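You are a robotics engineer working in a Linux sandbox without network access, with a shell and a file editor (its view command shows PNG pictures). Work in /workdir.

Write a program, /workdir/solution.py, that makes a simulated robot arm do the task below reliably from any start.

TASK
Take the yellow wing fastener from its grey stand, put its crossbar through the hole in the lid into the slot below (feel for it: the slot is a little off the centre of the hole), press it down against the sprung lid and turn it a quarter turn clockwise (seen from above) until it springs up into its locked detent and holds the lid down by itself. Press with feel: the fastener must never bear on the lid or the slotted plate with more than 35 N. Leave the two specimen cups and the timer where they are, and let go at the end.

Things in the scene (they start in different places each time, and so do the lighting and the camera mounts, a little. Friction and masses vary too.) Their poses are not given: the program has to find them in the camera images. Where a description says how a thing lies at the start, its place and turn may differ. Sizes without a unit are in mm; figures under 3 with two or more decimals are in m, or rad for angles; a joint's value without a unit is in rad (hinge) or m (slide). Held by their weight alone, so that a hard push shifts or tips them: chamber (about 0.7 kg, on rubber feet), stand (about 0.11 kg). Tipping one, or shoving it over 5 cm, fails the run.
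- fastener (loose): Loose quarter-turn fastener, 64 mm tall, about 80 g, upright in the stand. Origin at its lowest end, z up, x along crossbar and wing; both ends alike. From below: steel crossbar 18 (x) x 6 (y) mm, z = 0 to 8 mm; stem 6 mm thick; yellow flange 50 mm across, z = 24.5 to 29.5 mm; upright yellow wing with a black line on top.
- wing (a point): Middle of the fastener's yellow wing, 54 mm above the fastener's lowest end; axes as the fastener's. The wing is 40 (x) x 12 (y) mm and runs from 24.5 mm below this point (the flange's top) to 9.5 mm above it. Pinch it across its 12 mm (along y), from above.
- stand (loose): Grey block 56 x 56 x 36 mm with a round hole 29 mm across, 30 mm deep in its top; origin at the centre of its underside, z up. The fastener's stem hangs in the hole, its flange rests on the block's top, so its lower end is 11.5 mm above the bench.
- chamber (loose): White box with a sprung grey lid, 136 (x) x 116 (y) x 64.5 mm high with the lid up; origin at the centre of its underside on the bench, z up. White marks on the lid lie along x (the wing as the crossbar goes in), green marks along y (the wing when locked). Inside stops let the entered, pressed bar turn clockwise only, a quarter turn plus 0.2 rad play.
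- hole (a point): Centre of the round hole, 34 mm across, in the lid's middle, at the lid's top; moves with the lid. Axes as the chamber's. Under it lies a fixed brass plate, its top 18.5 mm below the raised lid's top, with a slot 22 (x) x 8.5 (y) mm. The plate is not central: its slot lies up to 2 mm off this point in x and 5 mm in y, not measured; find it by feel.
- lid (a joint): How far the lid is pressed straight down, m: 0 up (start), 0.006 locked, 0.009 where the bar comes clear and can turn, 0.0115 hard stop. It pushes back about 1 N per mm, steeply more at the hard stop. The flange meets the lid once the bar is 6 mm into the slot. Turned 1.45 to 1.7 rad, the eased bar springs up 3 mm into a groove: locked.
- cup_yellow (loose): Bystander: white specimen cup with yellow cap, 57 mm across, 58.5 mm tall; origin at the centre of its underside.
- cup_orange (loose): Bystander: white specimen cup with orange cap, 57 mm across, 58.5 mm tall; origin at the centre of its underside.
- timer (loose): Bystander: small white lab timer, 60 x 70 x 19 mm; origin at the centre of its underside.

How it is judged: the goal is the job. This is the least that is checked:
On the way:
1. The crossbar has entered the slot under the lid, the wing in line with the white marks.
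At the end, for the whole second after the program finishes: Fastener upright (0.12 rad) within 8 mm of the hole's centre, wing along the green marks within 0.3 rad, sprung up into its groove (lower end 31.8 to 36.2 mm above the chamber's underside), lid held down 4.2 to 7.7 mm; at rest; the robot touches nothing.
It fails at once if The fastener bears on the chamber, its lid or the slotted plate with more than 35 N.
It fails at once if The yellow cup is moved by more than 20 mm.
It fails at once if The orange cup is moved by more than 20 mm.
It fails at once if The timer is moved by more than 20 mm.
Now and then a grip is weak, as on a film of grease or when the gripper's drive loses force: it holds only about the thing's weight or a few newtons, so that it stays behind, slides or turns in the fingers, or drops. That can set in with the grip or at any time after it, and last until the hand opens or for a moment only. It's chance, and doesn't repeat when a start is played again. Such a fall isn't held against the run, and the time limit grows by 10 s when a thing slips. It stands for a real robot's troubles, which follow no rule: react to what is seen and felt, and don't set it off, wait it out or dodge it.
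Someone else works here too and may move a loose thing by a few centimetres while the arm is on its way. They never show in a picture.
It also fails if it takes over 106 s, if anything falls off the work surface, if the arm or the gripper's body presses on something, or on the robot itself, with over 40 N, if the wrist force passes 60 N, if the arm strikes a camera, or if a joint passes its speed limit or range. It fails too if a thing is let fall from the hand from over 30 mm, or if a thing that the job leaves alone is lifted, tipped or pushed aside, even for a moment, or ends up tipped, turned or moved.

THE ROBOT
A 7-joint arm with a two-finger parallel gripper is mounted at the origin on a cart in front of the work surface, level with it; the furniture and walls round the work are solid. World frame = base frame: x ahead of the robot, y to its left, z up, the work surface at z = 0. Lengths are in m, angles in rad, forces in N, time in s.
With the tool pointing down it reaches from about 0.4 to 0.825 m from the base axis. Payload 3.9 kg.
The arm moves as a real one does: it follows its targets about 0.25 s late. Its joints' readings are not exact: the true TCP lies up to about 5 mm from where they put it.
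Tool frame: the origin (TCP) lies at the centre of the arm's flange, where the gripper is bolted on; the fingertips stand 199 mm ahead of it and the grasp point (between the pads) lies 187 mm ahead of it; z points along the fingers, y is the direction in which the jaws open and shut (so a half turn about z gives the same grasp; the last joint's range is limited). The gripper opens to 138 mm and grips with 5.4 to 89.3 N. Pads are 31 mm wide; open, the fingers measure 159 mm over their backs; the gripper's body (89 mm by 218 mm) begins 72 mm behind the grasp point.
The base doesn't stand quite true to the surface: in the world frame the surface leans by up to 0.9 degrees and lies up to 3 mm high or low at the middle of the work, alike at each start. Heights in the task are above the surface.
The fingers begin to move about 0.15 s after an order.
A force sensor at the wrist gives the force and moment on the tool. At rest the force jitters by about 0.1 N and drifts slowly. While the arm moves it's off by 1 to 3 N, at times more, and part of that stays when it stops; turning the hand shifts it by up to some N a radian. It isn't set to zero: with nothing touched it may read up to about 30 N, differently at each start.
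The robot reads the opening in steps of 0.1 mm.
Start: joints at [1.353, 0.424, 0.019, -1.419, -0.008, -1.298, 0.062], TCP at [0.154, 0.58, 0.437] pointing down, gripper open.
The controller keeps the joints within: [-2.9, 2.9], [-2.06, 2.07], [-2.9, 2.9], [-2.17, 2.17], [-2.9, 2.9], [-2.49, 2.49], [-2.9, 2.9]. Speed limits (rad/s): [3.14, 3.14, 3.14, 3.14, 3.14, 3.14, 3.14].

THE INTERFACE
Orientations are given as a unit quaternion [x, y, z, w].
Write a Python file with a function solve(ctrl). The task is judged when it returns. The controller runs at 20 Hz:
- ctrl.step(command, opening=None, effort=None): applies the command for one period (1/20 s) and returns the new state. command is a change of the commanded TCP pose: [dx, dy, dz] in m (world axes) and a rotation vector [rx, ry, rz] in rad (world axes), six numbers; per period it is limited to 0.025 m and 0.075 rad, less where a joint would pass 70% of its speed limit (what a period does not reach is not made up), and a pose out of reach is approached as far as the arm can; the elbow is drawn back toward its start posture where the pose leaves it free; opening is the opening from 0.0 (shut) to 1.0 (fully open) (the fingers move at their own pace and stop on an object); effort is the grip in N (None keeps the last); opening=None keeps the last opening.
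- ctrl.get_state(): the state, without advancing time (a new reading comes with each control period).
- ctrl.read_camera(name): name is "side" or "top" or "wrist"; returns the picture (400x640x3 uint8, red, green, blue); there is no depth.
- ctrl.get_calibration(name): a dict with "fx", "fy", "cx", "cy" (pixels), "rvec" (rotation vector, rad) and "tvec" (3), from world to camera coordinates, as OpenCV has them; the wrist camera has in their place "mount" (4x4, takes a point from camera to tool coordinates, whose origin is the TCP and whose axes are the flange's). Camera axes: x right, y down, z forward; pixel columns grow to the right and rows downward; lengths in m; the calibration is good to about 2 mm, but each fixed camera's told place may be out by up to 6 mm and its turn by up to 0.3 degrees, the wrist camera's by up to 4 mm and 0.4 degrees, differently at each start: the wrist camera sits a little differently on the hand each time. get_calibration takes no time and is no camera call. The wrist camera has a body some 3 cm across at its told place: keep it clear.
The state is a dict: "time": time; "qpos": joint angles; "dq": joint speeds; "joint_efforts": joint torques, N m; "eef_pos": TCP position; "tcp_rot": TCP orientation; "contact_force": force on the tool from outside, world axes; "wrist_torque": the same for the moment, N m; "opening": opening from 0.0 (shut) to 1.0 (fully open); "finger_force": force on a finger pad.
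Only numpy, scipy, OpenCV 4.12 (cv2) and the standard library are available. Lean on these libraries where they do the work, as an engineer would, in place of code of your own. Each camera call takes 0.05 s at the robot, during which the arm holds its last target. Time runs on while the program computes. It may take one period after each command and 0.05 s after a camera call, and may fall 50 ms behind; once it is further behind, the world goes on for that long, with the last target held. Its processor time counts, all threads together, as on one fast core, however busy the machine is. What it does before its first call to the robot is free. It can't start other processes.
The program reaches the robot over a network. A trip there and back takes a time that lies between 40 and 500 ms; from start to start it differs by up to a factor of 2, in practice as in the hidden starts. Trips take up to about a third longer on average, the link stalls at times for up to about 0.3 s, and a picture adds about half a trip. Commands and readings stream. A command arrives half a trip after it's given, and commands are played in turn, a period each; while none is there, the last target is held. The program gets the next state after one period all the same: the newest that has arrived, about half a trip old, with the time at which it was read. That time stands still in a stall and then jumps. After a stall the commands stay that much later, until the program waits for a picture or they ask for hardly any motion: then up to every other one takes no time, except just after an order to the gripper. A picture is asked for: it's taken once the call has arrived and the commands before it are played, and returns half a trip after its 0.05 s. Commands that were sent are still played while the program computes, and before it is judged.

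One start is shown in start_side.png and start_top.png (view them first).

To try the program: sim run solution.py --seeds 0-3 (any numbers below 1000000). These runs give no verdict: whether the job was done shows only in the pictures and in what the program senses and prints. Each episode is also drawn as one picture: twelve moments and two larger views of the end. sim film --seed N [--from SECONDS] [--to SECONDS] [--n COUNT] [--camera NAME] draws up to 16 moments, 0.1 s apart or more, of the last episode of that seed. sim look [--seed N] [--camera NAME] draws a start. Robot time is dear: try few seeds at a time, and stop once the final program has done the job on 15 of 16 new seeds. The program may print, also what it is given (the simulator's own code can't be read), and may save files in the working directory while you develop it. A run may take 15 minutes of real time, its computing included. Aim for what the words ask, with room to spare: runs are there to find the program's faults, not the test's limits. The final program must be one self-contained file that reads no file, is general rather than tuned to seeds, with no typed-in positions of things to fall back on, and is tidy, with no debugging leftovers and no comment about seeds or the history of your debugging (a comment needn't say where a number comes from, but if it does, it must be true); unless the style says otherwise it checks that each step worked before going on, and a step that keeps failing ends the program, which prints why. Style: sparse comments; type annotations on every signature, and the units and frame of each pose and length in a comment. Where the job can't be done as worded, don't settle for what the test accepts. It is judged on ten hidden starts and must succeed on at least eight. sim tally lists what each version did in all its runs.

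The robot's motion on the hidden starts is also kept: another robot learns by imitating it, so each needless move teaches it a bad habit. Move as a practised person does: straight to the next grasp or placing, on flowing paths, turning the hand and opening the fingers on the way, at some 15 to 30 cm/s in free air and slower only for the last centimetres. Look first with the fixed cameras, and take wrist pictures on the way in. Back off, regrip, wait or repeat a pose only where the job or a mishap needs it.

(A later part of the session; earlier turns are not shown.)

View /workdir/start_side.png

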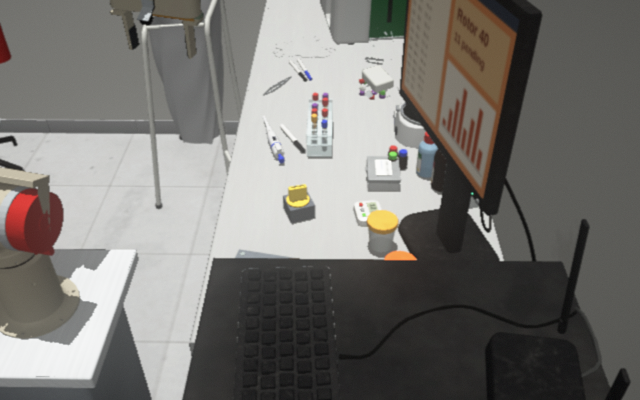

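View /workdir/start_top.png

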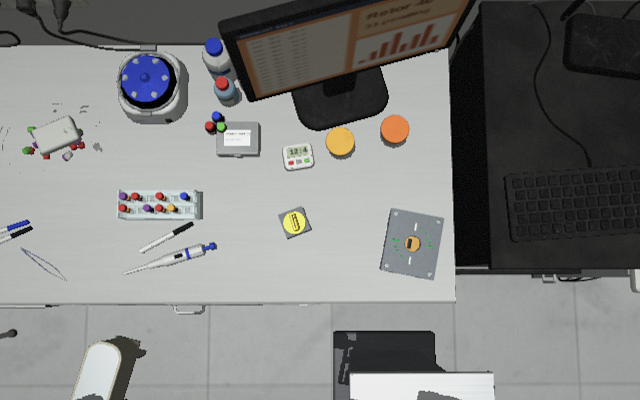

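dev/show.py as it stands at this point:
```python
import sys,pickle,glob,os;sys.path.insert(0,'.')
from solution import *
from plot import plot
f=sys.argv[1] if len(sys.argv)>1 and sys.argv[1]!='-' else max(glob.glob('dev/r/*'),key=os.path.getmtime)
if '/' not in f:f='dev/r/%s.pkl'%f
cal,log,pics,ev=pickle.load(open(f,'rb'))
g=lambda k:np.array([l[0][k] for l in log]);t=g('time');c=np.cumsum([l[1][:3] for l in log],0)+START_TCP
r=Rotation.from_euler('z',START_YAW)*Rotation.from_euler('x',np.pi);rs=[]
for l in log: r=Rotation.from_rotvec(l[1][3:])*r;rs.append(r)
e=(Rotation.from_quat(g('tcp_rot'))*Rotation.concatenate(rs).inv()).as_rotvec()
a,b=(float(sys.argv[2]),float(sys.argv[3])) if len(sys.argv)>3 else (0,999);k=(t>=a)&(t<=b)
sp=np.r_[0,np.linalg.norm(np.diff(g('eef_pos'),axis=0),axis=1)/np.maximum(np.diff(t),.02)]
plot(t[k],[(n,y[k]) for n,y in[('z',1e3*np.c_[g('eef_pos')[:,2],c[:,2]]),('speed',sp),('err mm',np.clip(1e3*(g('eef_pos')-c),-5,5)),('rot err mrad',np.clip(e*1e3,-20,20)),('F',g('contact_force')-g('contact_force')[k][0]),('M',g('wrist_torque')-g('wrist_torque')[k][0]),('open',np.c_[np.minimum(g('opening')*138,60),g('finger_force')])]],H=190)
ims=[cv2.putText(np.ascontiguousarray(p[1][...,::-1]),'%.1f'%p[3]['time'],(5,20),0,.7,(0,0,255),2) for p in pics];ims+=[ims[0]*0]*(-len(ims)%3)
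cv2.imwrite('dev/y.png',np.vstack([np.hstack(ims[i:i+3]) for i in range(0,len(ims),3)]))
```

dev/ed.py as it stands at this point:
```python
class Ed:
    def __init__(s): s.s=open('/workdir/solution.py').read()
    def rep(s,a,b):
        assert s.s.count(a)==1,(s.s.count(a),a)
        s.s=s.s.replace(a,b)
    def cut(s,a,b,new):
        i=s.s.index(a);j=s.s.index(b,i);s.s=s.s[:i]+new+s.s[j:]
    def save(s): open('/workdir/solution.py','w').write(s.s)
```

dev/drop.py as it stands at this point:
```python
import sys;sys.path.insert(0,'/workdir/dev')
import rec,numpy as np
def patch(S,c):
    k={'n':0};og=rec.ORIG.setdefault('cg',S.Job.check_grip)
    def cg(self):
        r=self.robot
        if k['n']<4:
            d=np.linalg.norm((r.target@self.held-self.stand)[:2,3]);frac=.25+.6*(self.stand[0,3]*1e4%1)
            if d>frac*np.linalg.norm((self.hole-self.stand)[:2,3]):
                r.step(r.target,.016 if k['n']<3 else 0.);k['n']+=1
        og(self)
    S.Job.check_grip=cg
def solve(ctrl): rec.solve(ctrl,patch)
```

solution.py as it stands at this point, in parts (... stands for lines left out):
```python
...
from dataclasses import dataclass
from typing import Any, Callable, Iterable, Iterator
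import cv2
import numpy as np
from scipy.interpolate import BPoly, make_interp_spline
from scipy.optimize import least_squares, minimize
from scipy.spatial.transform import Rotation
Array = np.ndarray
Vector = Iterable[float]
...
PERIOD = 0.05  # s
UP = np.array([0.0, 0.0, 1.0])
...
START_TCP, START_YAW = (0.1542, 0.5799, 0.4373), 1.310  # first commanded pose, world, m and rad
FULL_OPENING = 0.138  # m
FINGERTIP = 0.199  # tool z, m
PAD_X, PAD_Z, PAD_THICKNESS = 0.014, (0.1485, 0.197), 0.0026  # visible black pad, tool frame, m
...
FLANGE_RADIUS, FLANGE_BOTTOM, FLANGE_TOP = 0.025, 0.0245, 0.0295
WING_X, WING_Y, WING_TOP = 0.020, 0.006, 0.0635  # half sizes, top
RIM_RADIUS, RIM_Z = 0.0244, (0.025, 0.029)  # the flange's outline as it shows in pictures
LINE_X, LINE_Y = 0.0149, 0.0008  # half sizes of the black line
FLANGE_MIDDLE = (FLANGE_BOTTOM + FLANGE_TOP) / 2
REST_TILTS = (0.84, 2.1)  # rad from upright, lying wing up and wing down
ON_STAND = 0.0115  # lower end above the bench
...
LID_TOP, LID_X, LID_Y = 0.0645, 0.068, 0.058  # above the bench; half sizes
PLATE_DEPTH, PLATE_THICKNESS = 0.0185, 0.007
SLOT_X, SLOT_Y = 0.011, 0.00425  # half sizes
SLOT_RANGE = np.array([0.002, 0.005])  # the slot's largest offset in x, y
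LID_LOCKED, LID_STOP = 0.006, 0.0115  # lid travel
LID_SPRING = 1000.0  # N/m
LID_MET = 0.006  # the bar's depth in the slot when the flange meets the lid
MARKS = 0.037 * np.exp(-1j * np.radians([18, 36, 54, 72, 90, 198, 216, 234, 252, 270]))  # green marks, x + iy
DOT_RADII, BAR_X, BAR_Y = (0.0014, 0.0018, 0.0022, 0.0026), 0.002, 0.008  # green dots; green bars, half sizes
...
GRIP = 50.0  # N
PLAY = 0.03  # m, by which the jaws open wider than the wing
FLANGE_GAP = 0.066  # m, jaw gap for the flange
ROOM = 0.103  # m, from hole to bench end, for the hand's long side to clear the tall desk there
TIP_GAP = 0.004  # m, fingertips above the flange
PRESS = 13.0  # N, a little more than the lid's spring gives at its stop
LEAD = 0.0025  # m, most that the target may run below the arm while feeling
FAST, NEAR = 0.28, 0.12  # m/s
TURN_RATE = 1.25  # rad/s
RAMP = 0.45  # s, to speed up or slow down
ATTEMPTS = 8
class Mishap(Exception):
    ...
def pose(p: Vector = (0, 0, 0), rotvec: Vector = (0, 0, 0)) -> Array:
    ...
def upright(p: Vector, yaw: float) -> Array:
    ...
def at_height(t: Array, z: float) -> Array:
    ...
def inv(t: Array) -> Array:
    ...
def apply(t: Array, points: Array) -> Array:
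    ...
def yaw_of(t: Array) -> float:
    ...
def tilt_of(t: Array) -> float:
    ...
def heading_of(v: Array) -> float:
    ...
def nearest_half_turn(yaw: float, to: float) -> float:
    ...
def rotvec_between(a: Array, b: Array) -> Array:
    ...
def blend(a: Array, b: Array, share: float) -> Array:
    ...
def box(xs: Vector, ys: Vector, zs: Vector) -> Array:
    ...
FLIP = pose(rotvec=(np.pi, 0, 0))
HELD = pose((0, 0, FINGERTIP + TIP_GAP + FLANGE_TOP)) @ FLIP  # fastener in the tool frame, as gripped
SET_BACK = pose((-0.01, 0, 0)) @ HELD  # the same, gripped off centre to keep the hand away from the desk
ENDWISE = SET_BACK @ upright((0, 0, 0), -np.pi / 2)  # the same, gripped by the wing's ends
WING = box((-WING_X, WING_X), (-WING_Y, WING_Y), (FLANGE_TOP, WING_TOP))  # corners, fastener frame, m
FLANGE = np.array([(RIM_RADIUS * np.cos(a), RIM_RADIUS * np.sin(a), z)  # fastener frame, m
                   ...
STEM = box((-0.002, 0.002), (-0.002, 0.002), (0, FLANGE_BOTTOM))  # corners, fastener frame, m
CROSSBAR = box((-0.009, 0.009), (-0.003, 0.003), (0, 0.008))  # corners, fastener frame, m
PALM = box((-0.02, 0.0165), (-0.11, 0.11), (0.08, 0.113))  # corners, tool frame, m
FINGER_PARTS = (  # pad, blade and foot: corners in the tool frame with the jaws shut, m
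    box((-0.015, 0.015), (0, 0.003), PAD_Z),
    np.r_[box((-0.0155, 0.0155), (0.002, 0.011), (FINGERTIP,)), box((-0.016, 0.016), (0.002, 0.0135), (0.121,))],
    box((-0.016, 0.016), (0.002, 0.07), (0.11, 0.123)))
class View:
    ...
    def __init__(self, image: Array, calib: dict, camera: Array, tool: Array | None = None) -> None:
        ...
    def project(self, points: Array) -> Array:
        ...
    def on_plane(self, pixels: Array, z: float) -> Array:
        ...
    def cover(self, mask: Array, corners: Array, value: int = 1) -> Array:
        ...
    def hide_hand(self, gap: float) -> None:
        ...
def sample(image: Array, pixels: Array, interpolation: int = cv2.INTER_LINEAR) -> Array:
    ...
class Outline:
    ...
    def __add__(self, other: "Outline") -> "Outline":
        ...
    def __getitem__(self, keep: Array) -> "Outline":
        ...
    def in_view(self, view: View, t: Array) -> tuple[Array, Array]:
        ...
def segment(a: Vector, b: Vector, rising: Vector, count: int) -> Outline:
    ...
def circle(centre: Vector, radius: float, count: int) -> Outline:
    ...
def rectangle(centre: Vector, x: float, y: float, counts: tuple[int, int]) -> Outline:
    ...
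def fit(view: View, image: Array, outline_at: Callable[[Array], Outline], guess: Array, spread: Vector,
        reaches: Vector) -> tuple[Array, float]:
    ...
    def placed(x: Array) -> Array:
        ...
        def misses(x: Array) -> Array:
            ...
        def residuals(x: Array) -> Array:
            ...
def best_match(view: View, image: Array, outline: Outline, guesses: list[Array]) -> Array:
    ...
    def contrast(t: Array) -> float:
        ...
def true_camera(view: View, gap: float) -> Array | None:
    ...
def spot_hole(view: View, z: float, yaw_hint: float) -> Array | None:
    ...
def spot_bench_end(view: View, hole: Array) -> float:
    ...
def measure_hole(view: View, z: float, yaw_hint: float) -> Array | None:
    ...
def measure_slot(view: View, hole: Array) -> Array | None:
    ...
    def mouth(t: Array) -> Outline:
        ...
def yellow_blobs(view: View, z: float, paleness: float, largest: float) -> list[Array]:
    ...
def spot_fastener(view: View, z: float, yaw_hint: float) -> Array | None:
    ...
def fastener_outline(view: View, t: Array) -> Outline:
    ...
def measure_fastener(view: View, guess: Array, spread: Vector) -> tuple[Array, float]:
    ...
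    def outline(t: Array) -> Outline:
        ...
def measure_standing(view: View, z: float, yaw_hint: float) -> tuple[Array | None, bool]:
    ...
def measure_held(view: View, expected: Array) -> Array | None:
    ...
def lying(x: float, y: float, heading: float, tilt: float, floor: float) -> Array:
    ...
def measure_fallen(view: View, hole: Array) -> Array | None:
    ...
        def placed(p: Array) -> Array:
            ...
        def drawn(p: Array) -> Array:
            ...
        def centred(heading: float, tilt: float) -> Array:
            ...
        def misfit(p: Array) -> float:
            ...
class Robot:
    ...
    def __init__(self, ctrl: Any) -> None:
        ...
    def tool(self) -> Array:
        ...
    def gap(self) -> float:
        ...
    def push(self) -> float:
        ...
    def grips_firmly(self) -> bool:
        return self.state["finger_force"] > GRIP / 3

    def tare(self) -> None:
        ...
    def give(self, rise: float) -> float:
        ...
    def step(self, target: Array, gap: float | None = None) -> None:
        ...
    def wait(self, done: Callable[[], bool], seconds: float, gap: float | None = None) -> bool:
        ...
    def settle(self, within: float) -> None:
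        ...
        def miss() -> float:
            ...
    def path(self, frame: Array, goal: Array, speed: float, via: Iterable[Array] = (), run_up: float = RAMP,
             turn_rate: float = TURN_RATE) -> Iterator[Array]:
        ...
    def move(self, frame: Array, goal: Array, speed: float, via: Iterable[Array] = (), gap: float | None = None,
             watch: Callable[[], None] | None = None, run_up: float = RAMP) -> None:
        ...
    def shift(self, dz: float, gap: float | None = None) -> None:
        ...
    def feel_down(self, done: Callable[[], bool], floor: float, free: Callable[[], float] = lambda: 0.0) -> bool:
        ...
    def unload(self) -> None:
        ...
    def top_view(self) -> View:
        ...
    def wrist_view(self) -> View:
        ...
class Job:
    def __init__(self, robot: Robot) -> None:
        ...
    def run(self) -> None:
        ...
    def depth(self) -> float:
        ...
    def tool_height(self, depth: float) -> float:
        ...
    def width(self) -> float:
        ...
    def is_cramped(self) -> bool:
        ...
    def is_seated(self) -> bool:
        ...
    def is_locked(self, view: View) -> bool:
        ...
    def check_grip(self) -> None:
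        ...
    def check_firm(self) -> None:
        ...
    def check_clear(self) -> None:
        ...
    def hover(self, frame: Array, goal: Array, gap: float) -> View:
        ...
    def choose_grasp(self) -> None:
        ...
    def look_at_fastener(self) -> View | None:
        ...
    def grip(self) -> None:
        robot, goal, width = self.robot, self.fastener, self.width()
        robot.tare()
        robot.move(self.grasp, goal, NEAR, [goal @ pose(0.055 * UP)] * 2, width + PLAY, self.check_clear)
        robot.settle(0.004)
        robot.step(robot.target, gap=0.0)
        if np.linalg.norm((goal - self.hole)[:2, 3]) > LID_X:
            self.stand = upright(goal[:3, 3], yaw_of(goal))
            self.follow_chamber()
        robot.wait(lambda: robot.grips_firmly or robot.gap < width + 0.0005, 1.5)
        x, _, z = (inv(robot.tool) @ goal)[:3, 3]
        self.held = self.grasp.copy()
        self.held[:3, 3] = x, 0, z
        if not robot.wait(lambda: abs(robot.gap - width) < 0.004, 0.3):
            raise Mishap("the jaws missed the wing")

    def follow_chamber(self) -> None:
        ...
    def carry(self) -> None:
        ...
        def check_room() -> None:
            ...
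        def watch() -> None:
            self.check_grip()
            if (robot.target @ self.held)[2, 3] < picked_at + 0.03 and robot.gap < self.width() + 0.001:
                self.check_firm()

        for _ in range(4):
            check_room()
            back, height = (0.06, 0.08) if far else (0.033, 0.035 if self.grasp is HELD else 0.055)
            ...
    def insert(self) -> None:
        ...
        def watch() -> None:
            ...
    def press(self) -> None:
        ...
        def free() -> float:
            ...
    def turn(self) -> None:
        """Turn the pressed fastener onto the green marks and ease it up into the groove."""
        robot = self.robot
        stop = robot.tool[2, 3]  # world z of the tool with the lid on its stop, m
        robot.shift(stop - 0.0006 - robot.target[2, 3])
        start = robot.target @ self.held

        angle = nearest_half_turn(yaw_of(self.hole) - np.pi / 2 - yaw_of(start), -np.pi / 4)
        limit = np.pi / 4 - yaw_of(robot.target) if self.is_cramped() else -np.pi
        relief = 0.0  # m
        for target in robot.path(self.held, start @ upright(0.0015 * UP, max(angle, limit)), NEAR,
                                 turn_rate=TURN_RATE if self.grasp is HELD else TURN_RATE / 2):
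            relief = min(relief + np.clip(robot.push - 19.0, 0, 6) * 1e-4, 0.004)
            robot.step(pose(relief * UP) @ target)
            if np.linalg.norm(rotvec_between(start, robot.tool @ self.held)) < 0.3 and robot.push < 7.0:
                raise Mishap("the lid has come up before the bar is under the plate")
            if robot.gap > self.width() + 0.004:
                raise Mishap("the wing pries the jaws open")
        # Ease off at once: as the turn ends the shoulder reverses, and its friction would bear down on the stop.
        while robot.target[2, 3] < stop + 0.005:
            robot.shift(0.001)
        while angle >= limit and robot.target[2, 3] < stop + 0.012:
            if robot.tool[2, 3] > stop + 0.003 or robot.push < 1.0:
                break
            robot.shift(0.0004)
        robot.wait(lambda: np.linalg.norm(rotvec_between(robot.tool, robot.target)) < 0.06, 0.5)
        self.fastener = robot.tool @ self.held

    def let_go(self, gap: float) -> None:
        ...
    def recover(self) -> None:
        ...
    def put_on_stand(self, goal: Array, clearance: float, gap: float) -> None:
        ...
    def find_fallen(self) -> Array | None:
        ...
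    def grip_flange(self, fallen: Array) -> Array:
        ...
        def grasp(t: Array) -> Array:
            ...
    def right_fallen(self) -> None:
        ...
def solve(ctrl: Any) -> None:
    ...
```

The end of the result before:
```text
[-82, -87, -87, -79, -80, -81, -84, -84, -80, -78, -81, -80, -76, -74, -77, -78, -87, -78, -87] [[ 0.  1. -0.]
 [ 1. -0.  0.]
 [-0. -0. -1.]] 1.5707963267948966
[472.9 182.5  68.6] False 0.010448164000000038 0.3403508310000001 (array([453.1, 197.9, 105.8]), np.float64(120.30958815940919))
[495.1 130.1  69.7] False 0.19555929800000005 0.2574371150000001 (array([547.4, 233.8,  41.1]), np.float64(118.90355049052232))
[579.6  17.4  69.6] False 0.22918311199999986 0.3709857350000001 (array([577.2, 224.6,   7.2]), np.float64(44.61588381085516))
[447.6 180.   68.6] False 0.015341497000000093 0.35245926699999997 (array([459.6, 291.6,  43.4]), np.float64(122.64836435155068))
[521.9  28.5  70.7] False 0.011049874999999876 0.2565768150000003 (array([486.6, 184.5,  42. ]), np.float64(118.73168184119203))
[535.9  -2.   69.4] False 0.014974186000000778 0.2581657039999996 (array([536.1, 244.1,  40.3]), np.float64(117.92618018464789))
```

```bash
cd /workdir; sim run dev/rec.py --seeds 16 | cut -c1-190; python3 dev/show.py
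```

View /workdir/dev/z.png

View /workdir/dev/y.png

```text
seed 16: ran (26.63 s, 0.07 s of it while the program computed)
  peaks (forces smoothed over 0.04 s; joint_speed as a share of its limit): {'wrist_N': 18.3, 'joint_speed': 0.37}; upsets: ['chamber was moved 20 mm at 6.2 s']
  printed:
     look_at_fastener 0.2-3.0 [547.1 307.   13.3  -5.6  13.5 399.3] was [543.2 302.2 418.9] mount [ 0.7  1.1  2.8  3.8  5.2 -1.9]
     grip 3.0-4.7 held [-0.  -0.1 -0.2  0.   0.   0. ] room 79 hole [ 513.3   -7.8   64.5 -107.8] slot [0. 0.]
     carry 4.7-7.6 held [-0.2  3.2  0.2 -6.5  2.6  1.1] room 84 hole [536.2  -2.3  70.6  -2.5  -0.3 -98.6] slot [0.3 3.1]
     insert 7.6-11.1 
     press 11.1-14.0 depth 17.5 push 13.4
     turn 14.0-15.8 depth 17.6 push 12.6
     look_at_fastener 16.2-18.4 [ 528.9    2.4   36.2    6.7   14.3 2349. ] was [547.1 307.  399.3] mount [ 0.7  1.1  2.8  3.8  5.2 -1.9]
    The lid is held down 8.7 mm, the wing is +0.89 rad off the green marks.
     grip 18.4-20.2 held [-0.2 -0.   0.1  0.   0.   0. ] room 84 hole [ 535.9   -2.9   70.6 -111.8] slot [0.3 3.1]
     press 20.2-21.1 depth 17.5 push 14.0
     turn 21.1-23.8 depth 14.3 push 5.4
     look_at_fastener 24.1-25.3 [ 532.6    0.4   39.8    2.3    9.3 1473.3] was [547.1 307.  399.3] mount [ 0.7  1.1  2.8  3.8  5.2 -1.9]
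    The lid is held down 5.9 mm, the wing is +0.01 rad off the green marks.
    The fastener is locked.
     log /workdir/dev/r/2197171.pkl
seed 16 drawn, picture: /workdir/pics/film_26_16.png
1 run
```

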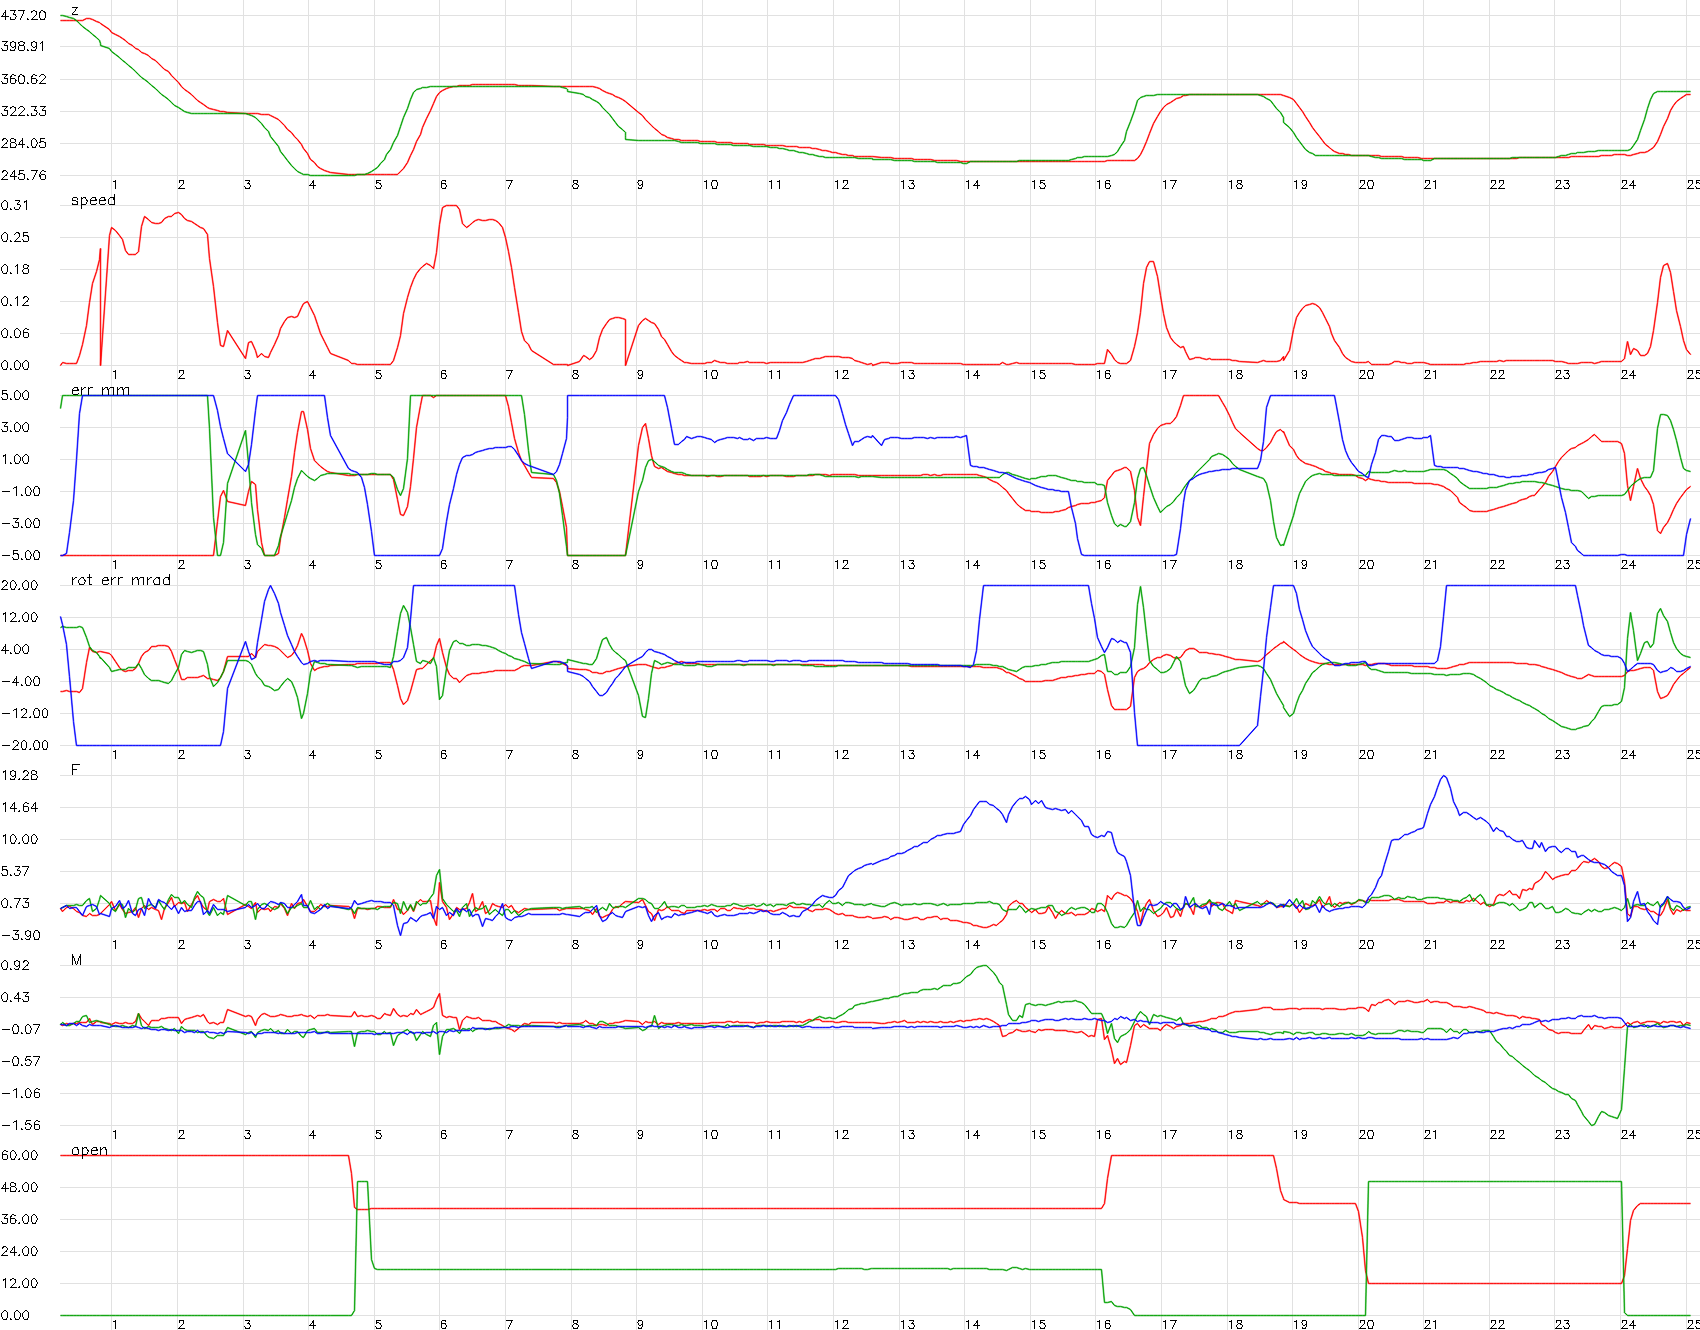

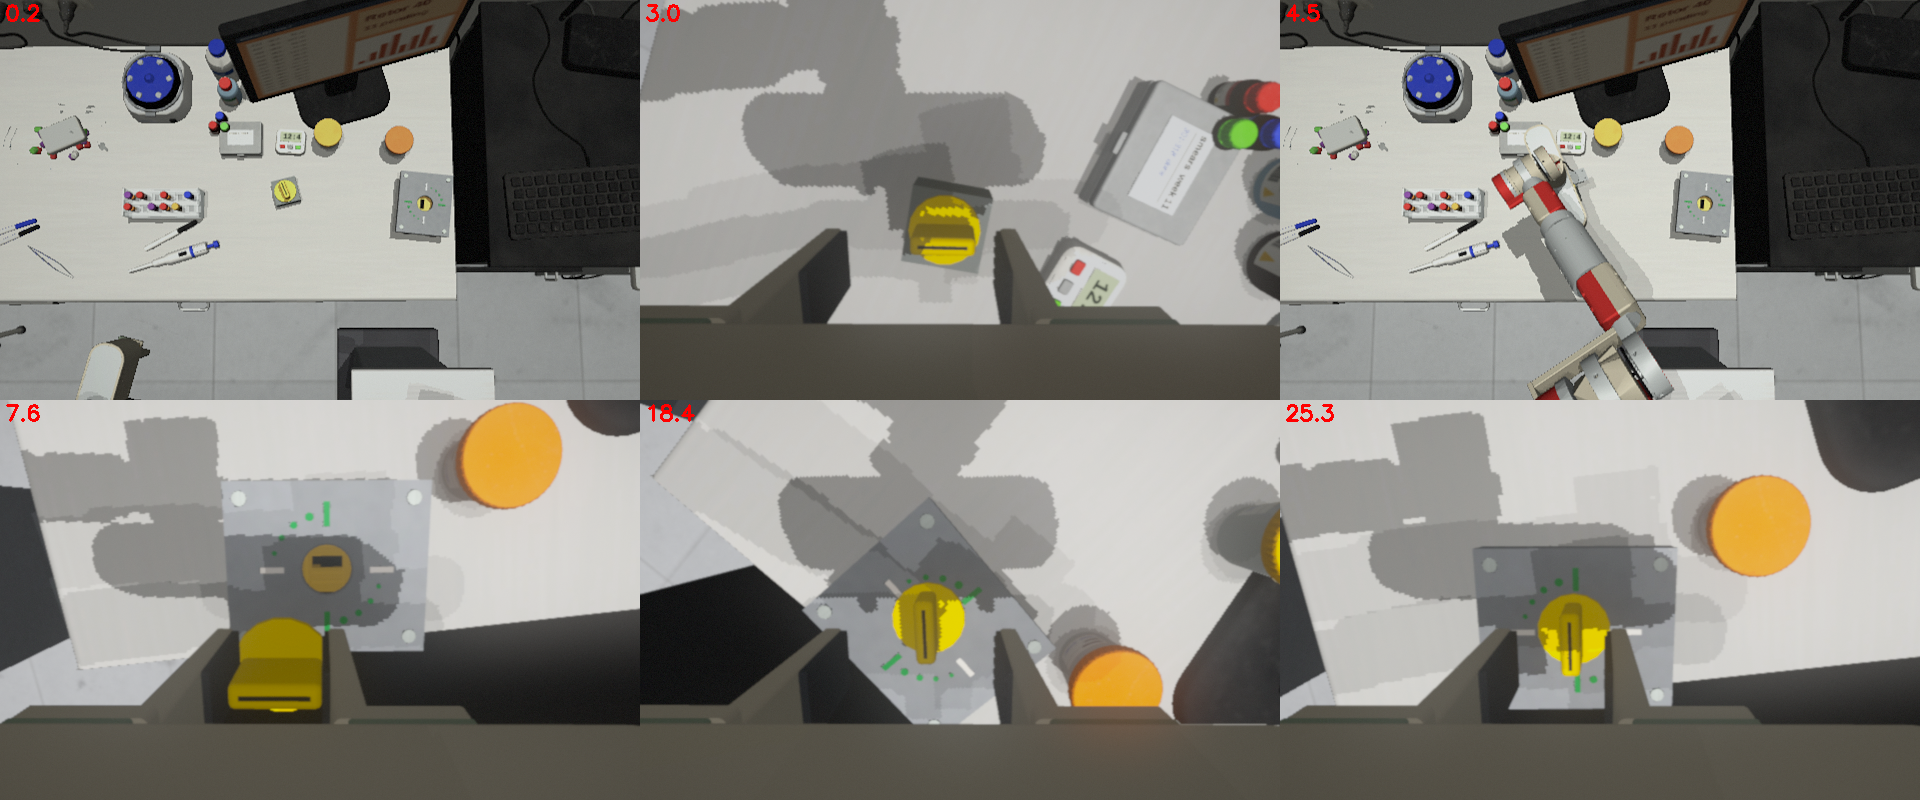

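```bash
cd /workdir; cat > dev/e9.py <<'E'
from ed import Ed
e=Ed()
e.rep("> GRIP / 3","> 0.6 * GRIP")
e.rep('''        if not robot.wait(lambda: abs(robot.gap - width) < 0.004, 0.3):
''','''        robot.wait(lambda: robot.grips_firmly and abs(robot.gap - width) < 0.004, 0.3)
        if abs(robot.gap - width) > 0.004:
''')
e.rep('''        for target in robot.path(self.held, start @ upright(0.0015 * UP, max(angle, limit)), NEAR,
                                 turn_rate=TURN_RATE if self.grasp is HELD else TURN_RATE / 2):''','''        for target in robot.path(self.held, goal, NEAR, turn_rate=TURN_RATE if self.grasp is HELD else TURN_RATE / 2):''')
e.rep("        relief = 0.0  # m\n","        goal = start @ upright(0.0015 * UP, max(angle, limit))\n        goal[:2, 3] = apply(self.hole, self.slot)[:2]\n        relief = 0.0  # m\n")
e.rep("0.035 if self.grasp is HELD else 0.055)","0.035) if self.grasp is HELD else (0.025, 0.05)")
e.save()
E
python3 dev/e9.py; sim run dev/rec.py --seeds 14 | cut -c1-190; python3 dev/show.py - 9 30;  sim run dev/drop.py --seeds 12-13 | cut -c1-150;sim run dev/drop.py --seeds 15 | cut -c1-150
```

View /workdir/dev/z.png

```text
seed 14: stopped at 39.37 s: the arm or the gripper's body pressed on something with over 40 N (gripper body/arm wrist3 on monitor_c0) (39.37 s, 0.15 s of it while the program computed)
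  peaks (forces smoothed over 0.04 s; joint_speed as a share of its limit): {'wrist_N': 43.1, 'joint_speed': 0.62}
  printed:
     look_at_fastener 0.2-3.3 [582.9 310.6  13.1  -1.1   2.9 245.8] was [579.  321.8 261.8] mount [ 0.8 -1.5  1.3 -2.5  1.7 -1. ]
     grip 3.3-5.2 held [-0.  -0.3 -0.1  0.   0.   0. ] room 93 hole [577.9  18.9  64.5 256.3] slot [0. 0.]
     carry 5.2-8.5 held [-0.  -0.3 -0.1  0.   0.   0. ] room 93 hole [577.9  18.9  64.5   0.    0.  256.3] slot [0. 0.]
    Mishap at 8.5 s: the fastener cannot be made out in the fingers.
     put_on_stand 8.5-19.8 
     recover 8.5-19.8 
     look_at_fastener 19.8-21.4 [580.6 318.3  13.   -3.7   8.8 253.5] was [582.9 310.6 245.8] mount [ 0.8 -1.5  1.3 -2.5  1.7 -1. ]
     grip 21.4-23.3 held [-0.   0.  -0.1  0.   0.   0. ] room 93 hole [577.9  18.9  64.5 256.3] slot [0. 0.]
     carry 23.3-26.5 held [-0.  -0.6 -0.  -2.4 -0.8 -2.3] room 93 hole [579.2  16.5  70.4   0.1   3.4 258.1] slot [0.2 3.8]
     insert 26.5-29.5 
     press 29.5-32.1 depth 17.5 push 13.0
     turn 32.1-34.5 depth 17.5 push 13.3
     look_at_fastener 35.0-39.2 [680.3 202.1  34.5   0.    0.  837.7] was [580.6 318.3 253.5] mount [ 0.8 -1.5  1.3 -2.5  1.7 -1. ]
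    Traceback (most recent call last):
    Over: ended
     log /workdir/dev/r/2198495.pkl
seed 14 drawn, picture: /workdir/pics/film_27_14.png
1 run
seed 12: ran (80.73 s, 0.95 s of it while the program computed)
  peaks (forces smoothed over 0.04 s; joint_speed as a share of its limit): {'wrist_N': 22.46, 'joint_speed': 0.74}
  printed:
     look_at_fastener 0.2-3.3 [531.8 328.6  14.1  -9.    7.2  96.2] was [529.1 322.   52.4] mount [-2.2 -0.6  3.4 -5.   3.  -2.5]
     grip 3.3-5.0 held [ 0.1 -0.   0.5  0.   0.   0. ] room 207 hole [ 494.7  130.5   64.5 -225.8] slot [0. 0.]
     carry 5.0-6.8 held [ 0.1 -0.   0.5  0.   0.   0. ] room 207 hole [ 494.7  130.5   64.5    0.     0.  -225.8] slot [0. 0.]
    Mishap at 6.8 s: the fastener slipped out of the fingers.
     recover 6.8-6.8 
     find_fallen 6.8-8.5 
     grip_flange 8.5-14.1 
     right_fallen 6.8-21.4 
     find_fallen 21.4-25.7 
     grip_flange 25.7-32.1 
     put_on_stand 34.1-43.3 
     right_fallen 21.4-44.3 
     look_at_fastener 44.3-47.4 [ 528.5  333.3   14.6   -8.2    2.4 -106.4] was [531.8 328.6  96.2] mount [-2.2 -0.6  3.4 -5.   3.  -2.5]
     grip 47.4-49.2 held [-3.3 -0.   3.4  0.   0.   0. ] room 205 hole [ 494.7  128.2   69.3 -216. ] slot [0. 0.]
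     carry 49.2-52.8 held [ 1.2 -0.2  2.9 -1.6  8.7  0.3] room 205 hole [ 494.5  127.2   69.2   -6.4   -0.6 -218.6] slot [-1.   3.9]
     insert 52.8-72.4 
     press 72.4-73.6 depth 17.5 push 14.0
     turn 73.6-76.2 depth 14.8 push 7.4
     look_at_fastener 76.9-79.4 [  491.4   125.5    38.1   -14.3    -4.  -1769.1] was [ 528.5  333.3 -106.4] mount [-2.2 -0.6  3.4 -5.   3.  -2.5]
    The lid is held down 6.1 mm, the wing is +0.05 rad off the green marks.
    The fastener is locked.
     log /workdir/dev/r/2200389.pkl
seed 13: ran (62.14 s, 0.81 s of it while the program computed)
  peaks (forces smoothed over 0.04 s; joint_speed as a share of its limit): {'wrist_N': 19.97, 'joint_speed': 0.77}; upsets: ['chamber was moved 32 mm
  printed:
     look_at_fastener 0.1-2.6 [473.2 407.5  13.1  -7.9   3.5 344.5] was [475.2 397.9 314.2] mount [-0.8 -1.6  2.5  3.7  1.4 -1.3]
     grip 2.6-4.3 held [ 0.1 -0.   0.1  0.   0.   0. ] room 261 hole [ 476.6  180.6   64.5 -166.6] slot [0. 0.]
     carry 4.3-6.3 held [ 0.1 -0.   0.1  0.   0.   0. ] room 261 hole [ 476.6  180.6   64.5    0.     0.  -166.6] slot [0. 0.]
    Mishap at 6.3 s: the fastener slipped out of the fingers.
     recover 6.3-6.3 
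     look_at_fastener 6.3-7.3 [ 476.6  180.6   46.     0.     0.  -166.6] was [473.2 407.5 344.5] mount [-0.8 -1.6  2.5  3.7  1.4 -1.3]
     find_fallen 7.3-8.9 
     grip_flange 8.9-14.5 
     right_fallen 7.3-22.8 
     find_fallen 22.8-27.9 
     grip_flange 27.9-33.8 
     put_on_stand 35.9-43.7 
     right_fallen 22.8-44.7 
     look_at_fastener 44.7-47.5 [473.8 409.7  13.4  -6.8   2.4  63.2] was [473.2 407.5 344.5] mount [-0.8 -1.6  2.5  3.7  1.4 -1.3]
     grip 47.5-49.2 held [-1.7 -0.   2.   0.   0.   0. ] room 263 hole [ 473.   182.7   68.7 -160.5] slot [0. 0.]
     carry 49.2-52.7 held [-1.2  0.1  1.3  0.2  6.7  0.4] room 263 hole [ 472.7  182.1   68.9   -4.3   -0.3 -161.4] slot [-1.8  4.7]
     insert 52.7-55.1 
     press 55.1-56.5 depth 17.5 push 13.9
     turn 56.5-59.2 depth 14.4 push 7.6
     look_at_fastener 59.5-60.8 [  472.9   185.     38.    -16.     -5.2 -1699.2] was [473.8 409.7  63.2] mount [-0.8 -1.6  2.5  3.7  1.4 -1.3]
    The lid is held down 6.2 mm, the wing is +0.03 rad off the green marks.
    The fastener is locked.
     log /workdir/dev/r/2200072.pkl
seed 12 drawn, picture: /workdir/pics/film_29_12.png
seed 13 drawn, picture: /workdir/pics/film_29_13.png
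2 run
seed 15: stopped at 12.98 s: the force at the wrist passed 60 N (12.98 s, 0.22 s of it while the program computed)
  peaks (forces smoothed over 0.04 s; joint_speed as a share of its limit): {'wrist_N': 60.72, 'joint_speed': 0.33}
  printed:
     look_at_fastener 0.2-2.7 [454.7 411.7  12.9  -5.4  13.9 743.3] was [459.5 404.6 733. ] mount [-2.2  3.   4.3 -2.1  5.4 -1.1]
     grip 2.7-4.5 held [ 0.  -0.   0.1  0.   0.   0. ] room 256 hole [ 447.5  179.1   64.5 -317.4] slot [0. 0.]
     carry 4.5-6.4 held [ 0.  -0.   0.1  0.   0.   0. ] room 256 hole [ 447.5  179.1   64.5    0.     0.  -317.4] slot [0. 0.]
    Mishap at 6.4 s: the fastener slipped out of the fingers.
     recover 6.4-6.4 
     find_fallen 6.4-8.5 
     grip_flange 8.5-12.7 
     right_fallen 6.4-12.7 
    Mishap at 12.7 s: the way down is blocked.
     recover 12.7-12.9 
    Traceback (most recent call last):
      File "/workdir/solution.py", line 996, in grip_flange
        robot.move(HELD, goal, 0.06, [goal @ pose(0.09 * UP)] * 4, FLANGE_GAP, watch=self.check_clear)
        ~~~~~~~~~~^^^^^^^^^^^^^^^^^^^^^^^^^^^^^^^^^^^^^^^^^^^^^^^^^^^^^^^^^^^^^^^^^^^^^^^^^^^^^^^^^^^^
      File "/workdir/solution.py", line 593, in move
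        watch()
        ~~~~~^^
      File "/workdir/solution.py", line 724, in check_clear
        raise Mishap("the way down is blocked")
    solution.Mishap: the way down is blocked
    
    During handling of the above exception, another exception occurred:
    
    Traceback (most recent call last):
    Over: ended
     log /workdir/dev/r/2200923.pkl
seed 15 drawn, picture: /workdir/pics/film_30_15.png
1 run
```

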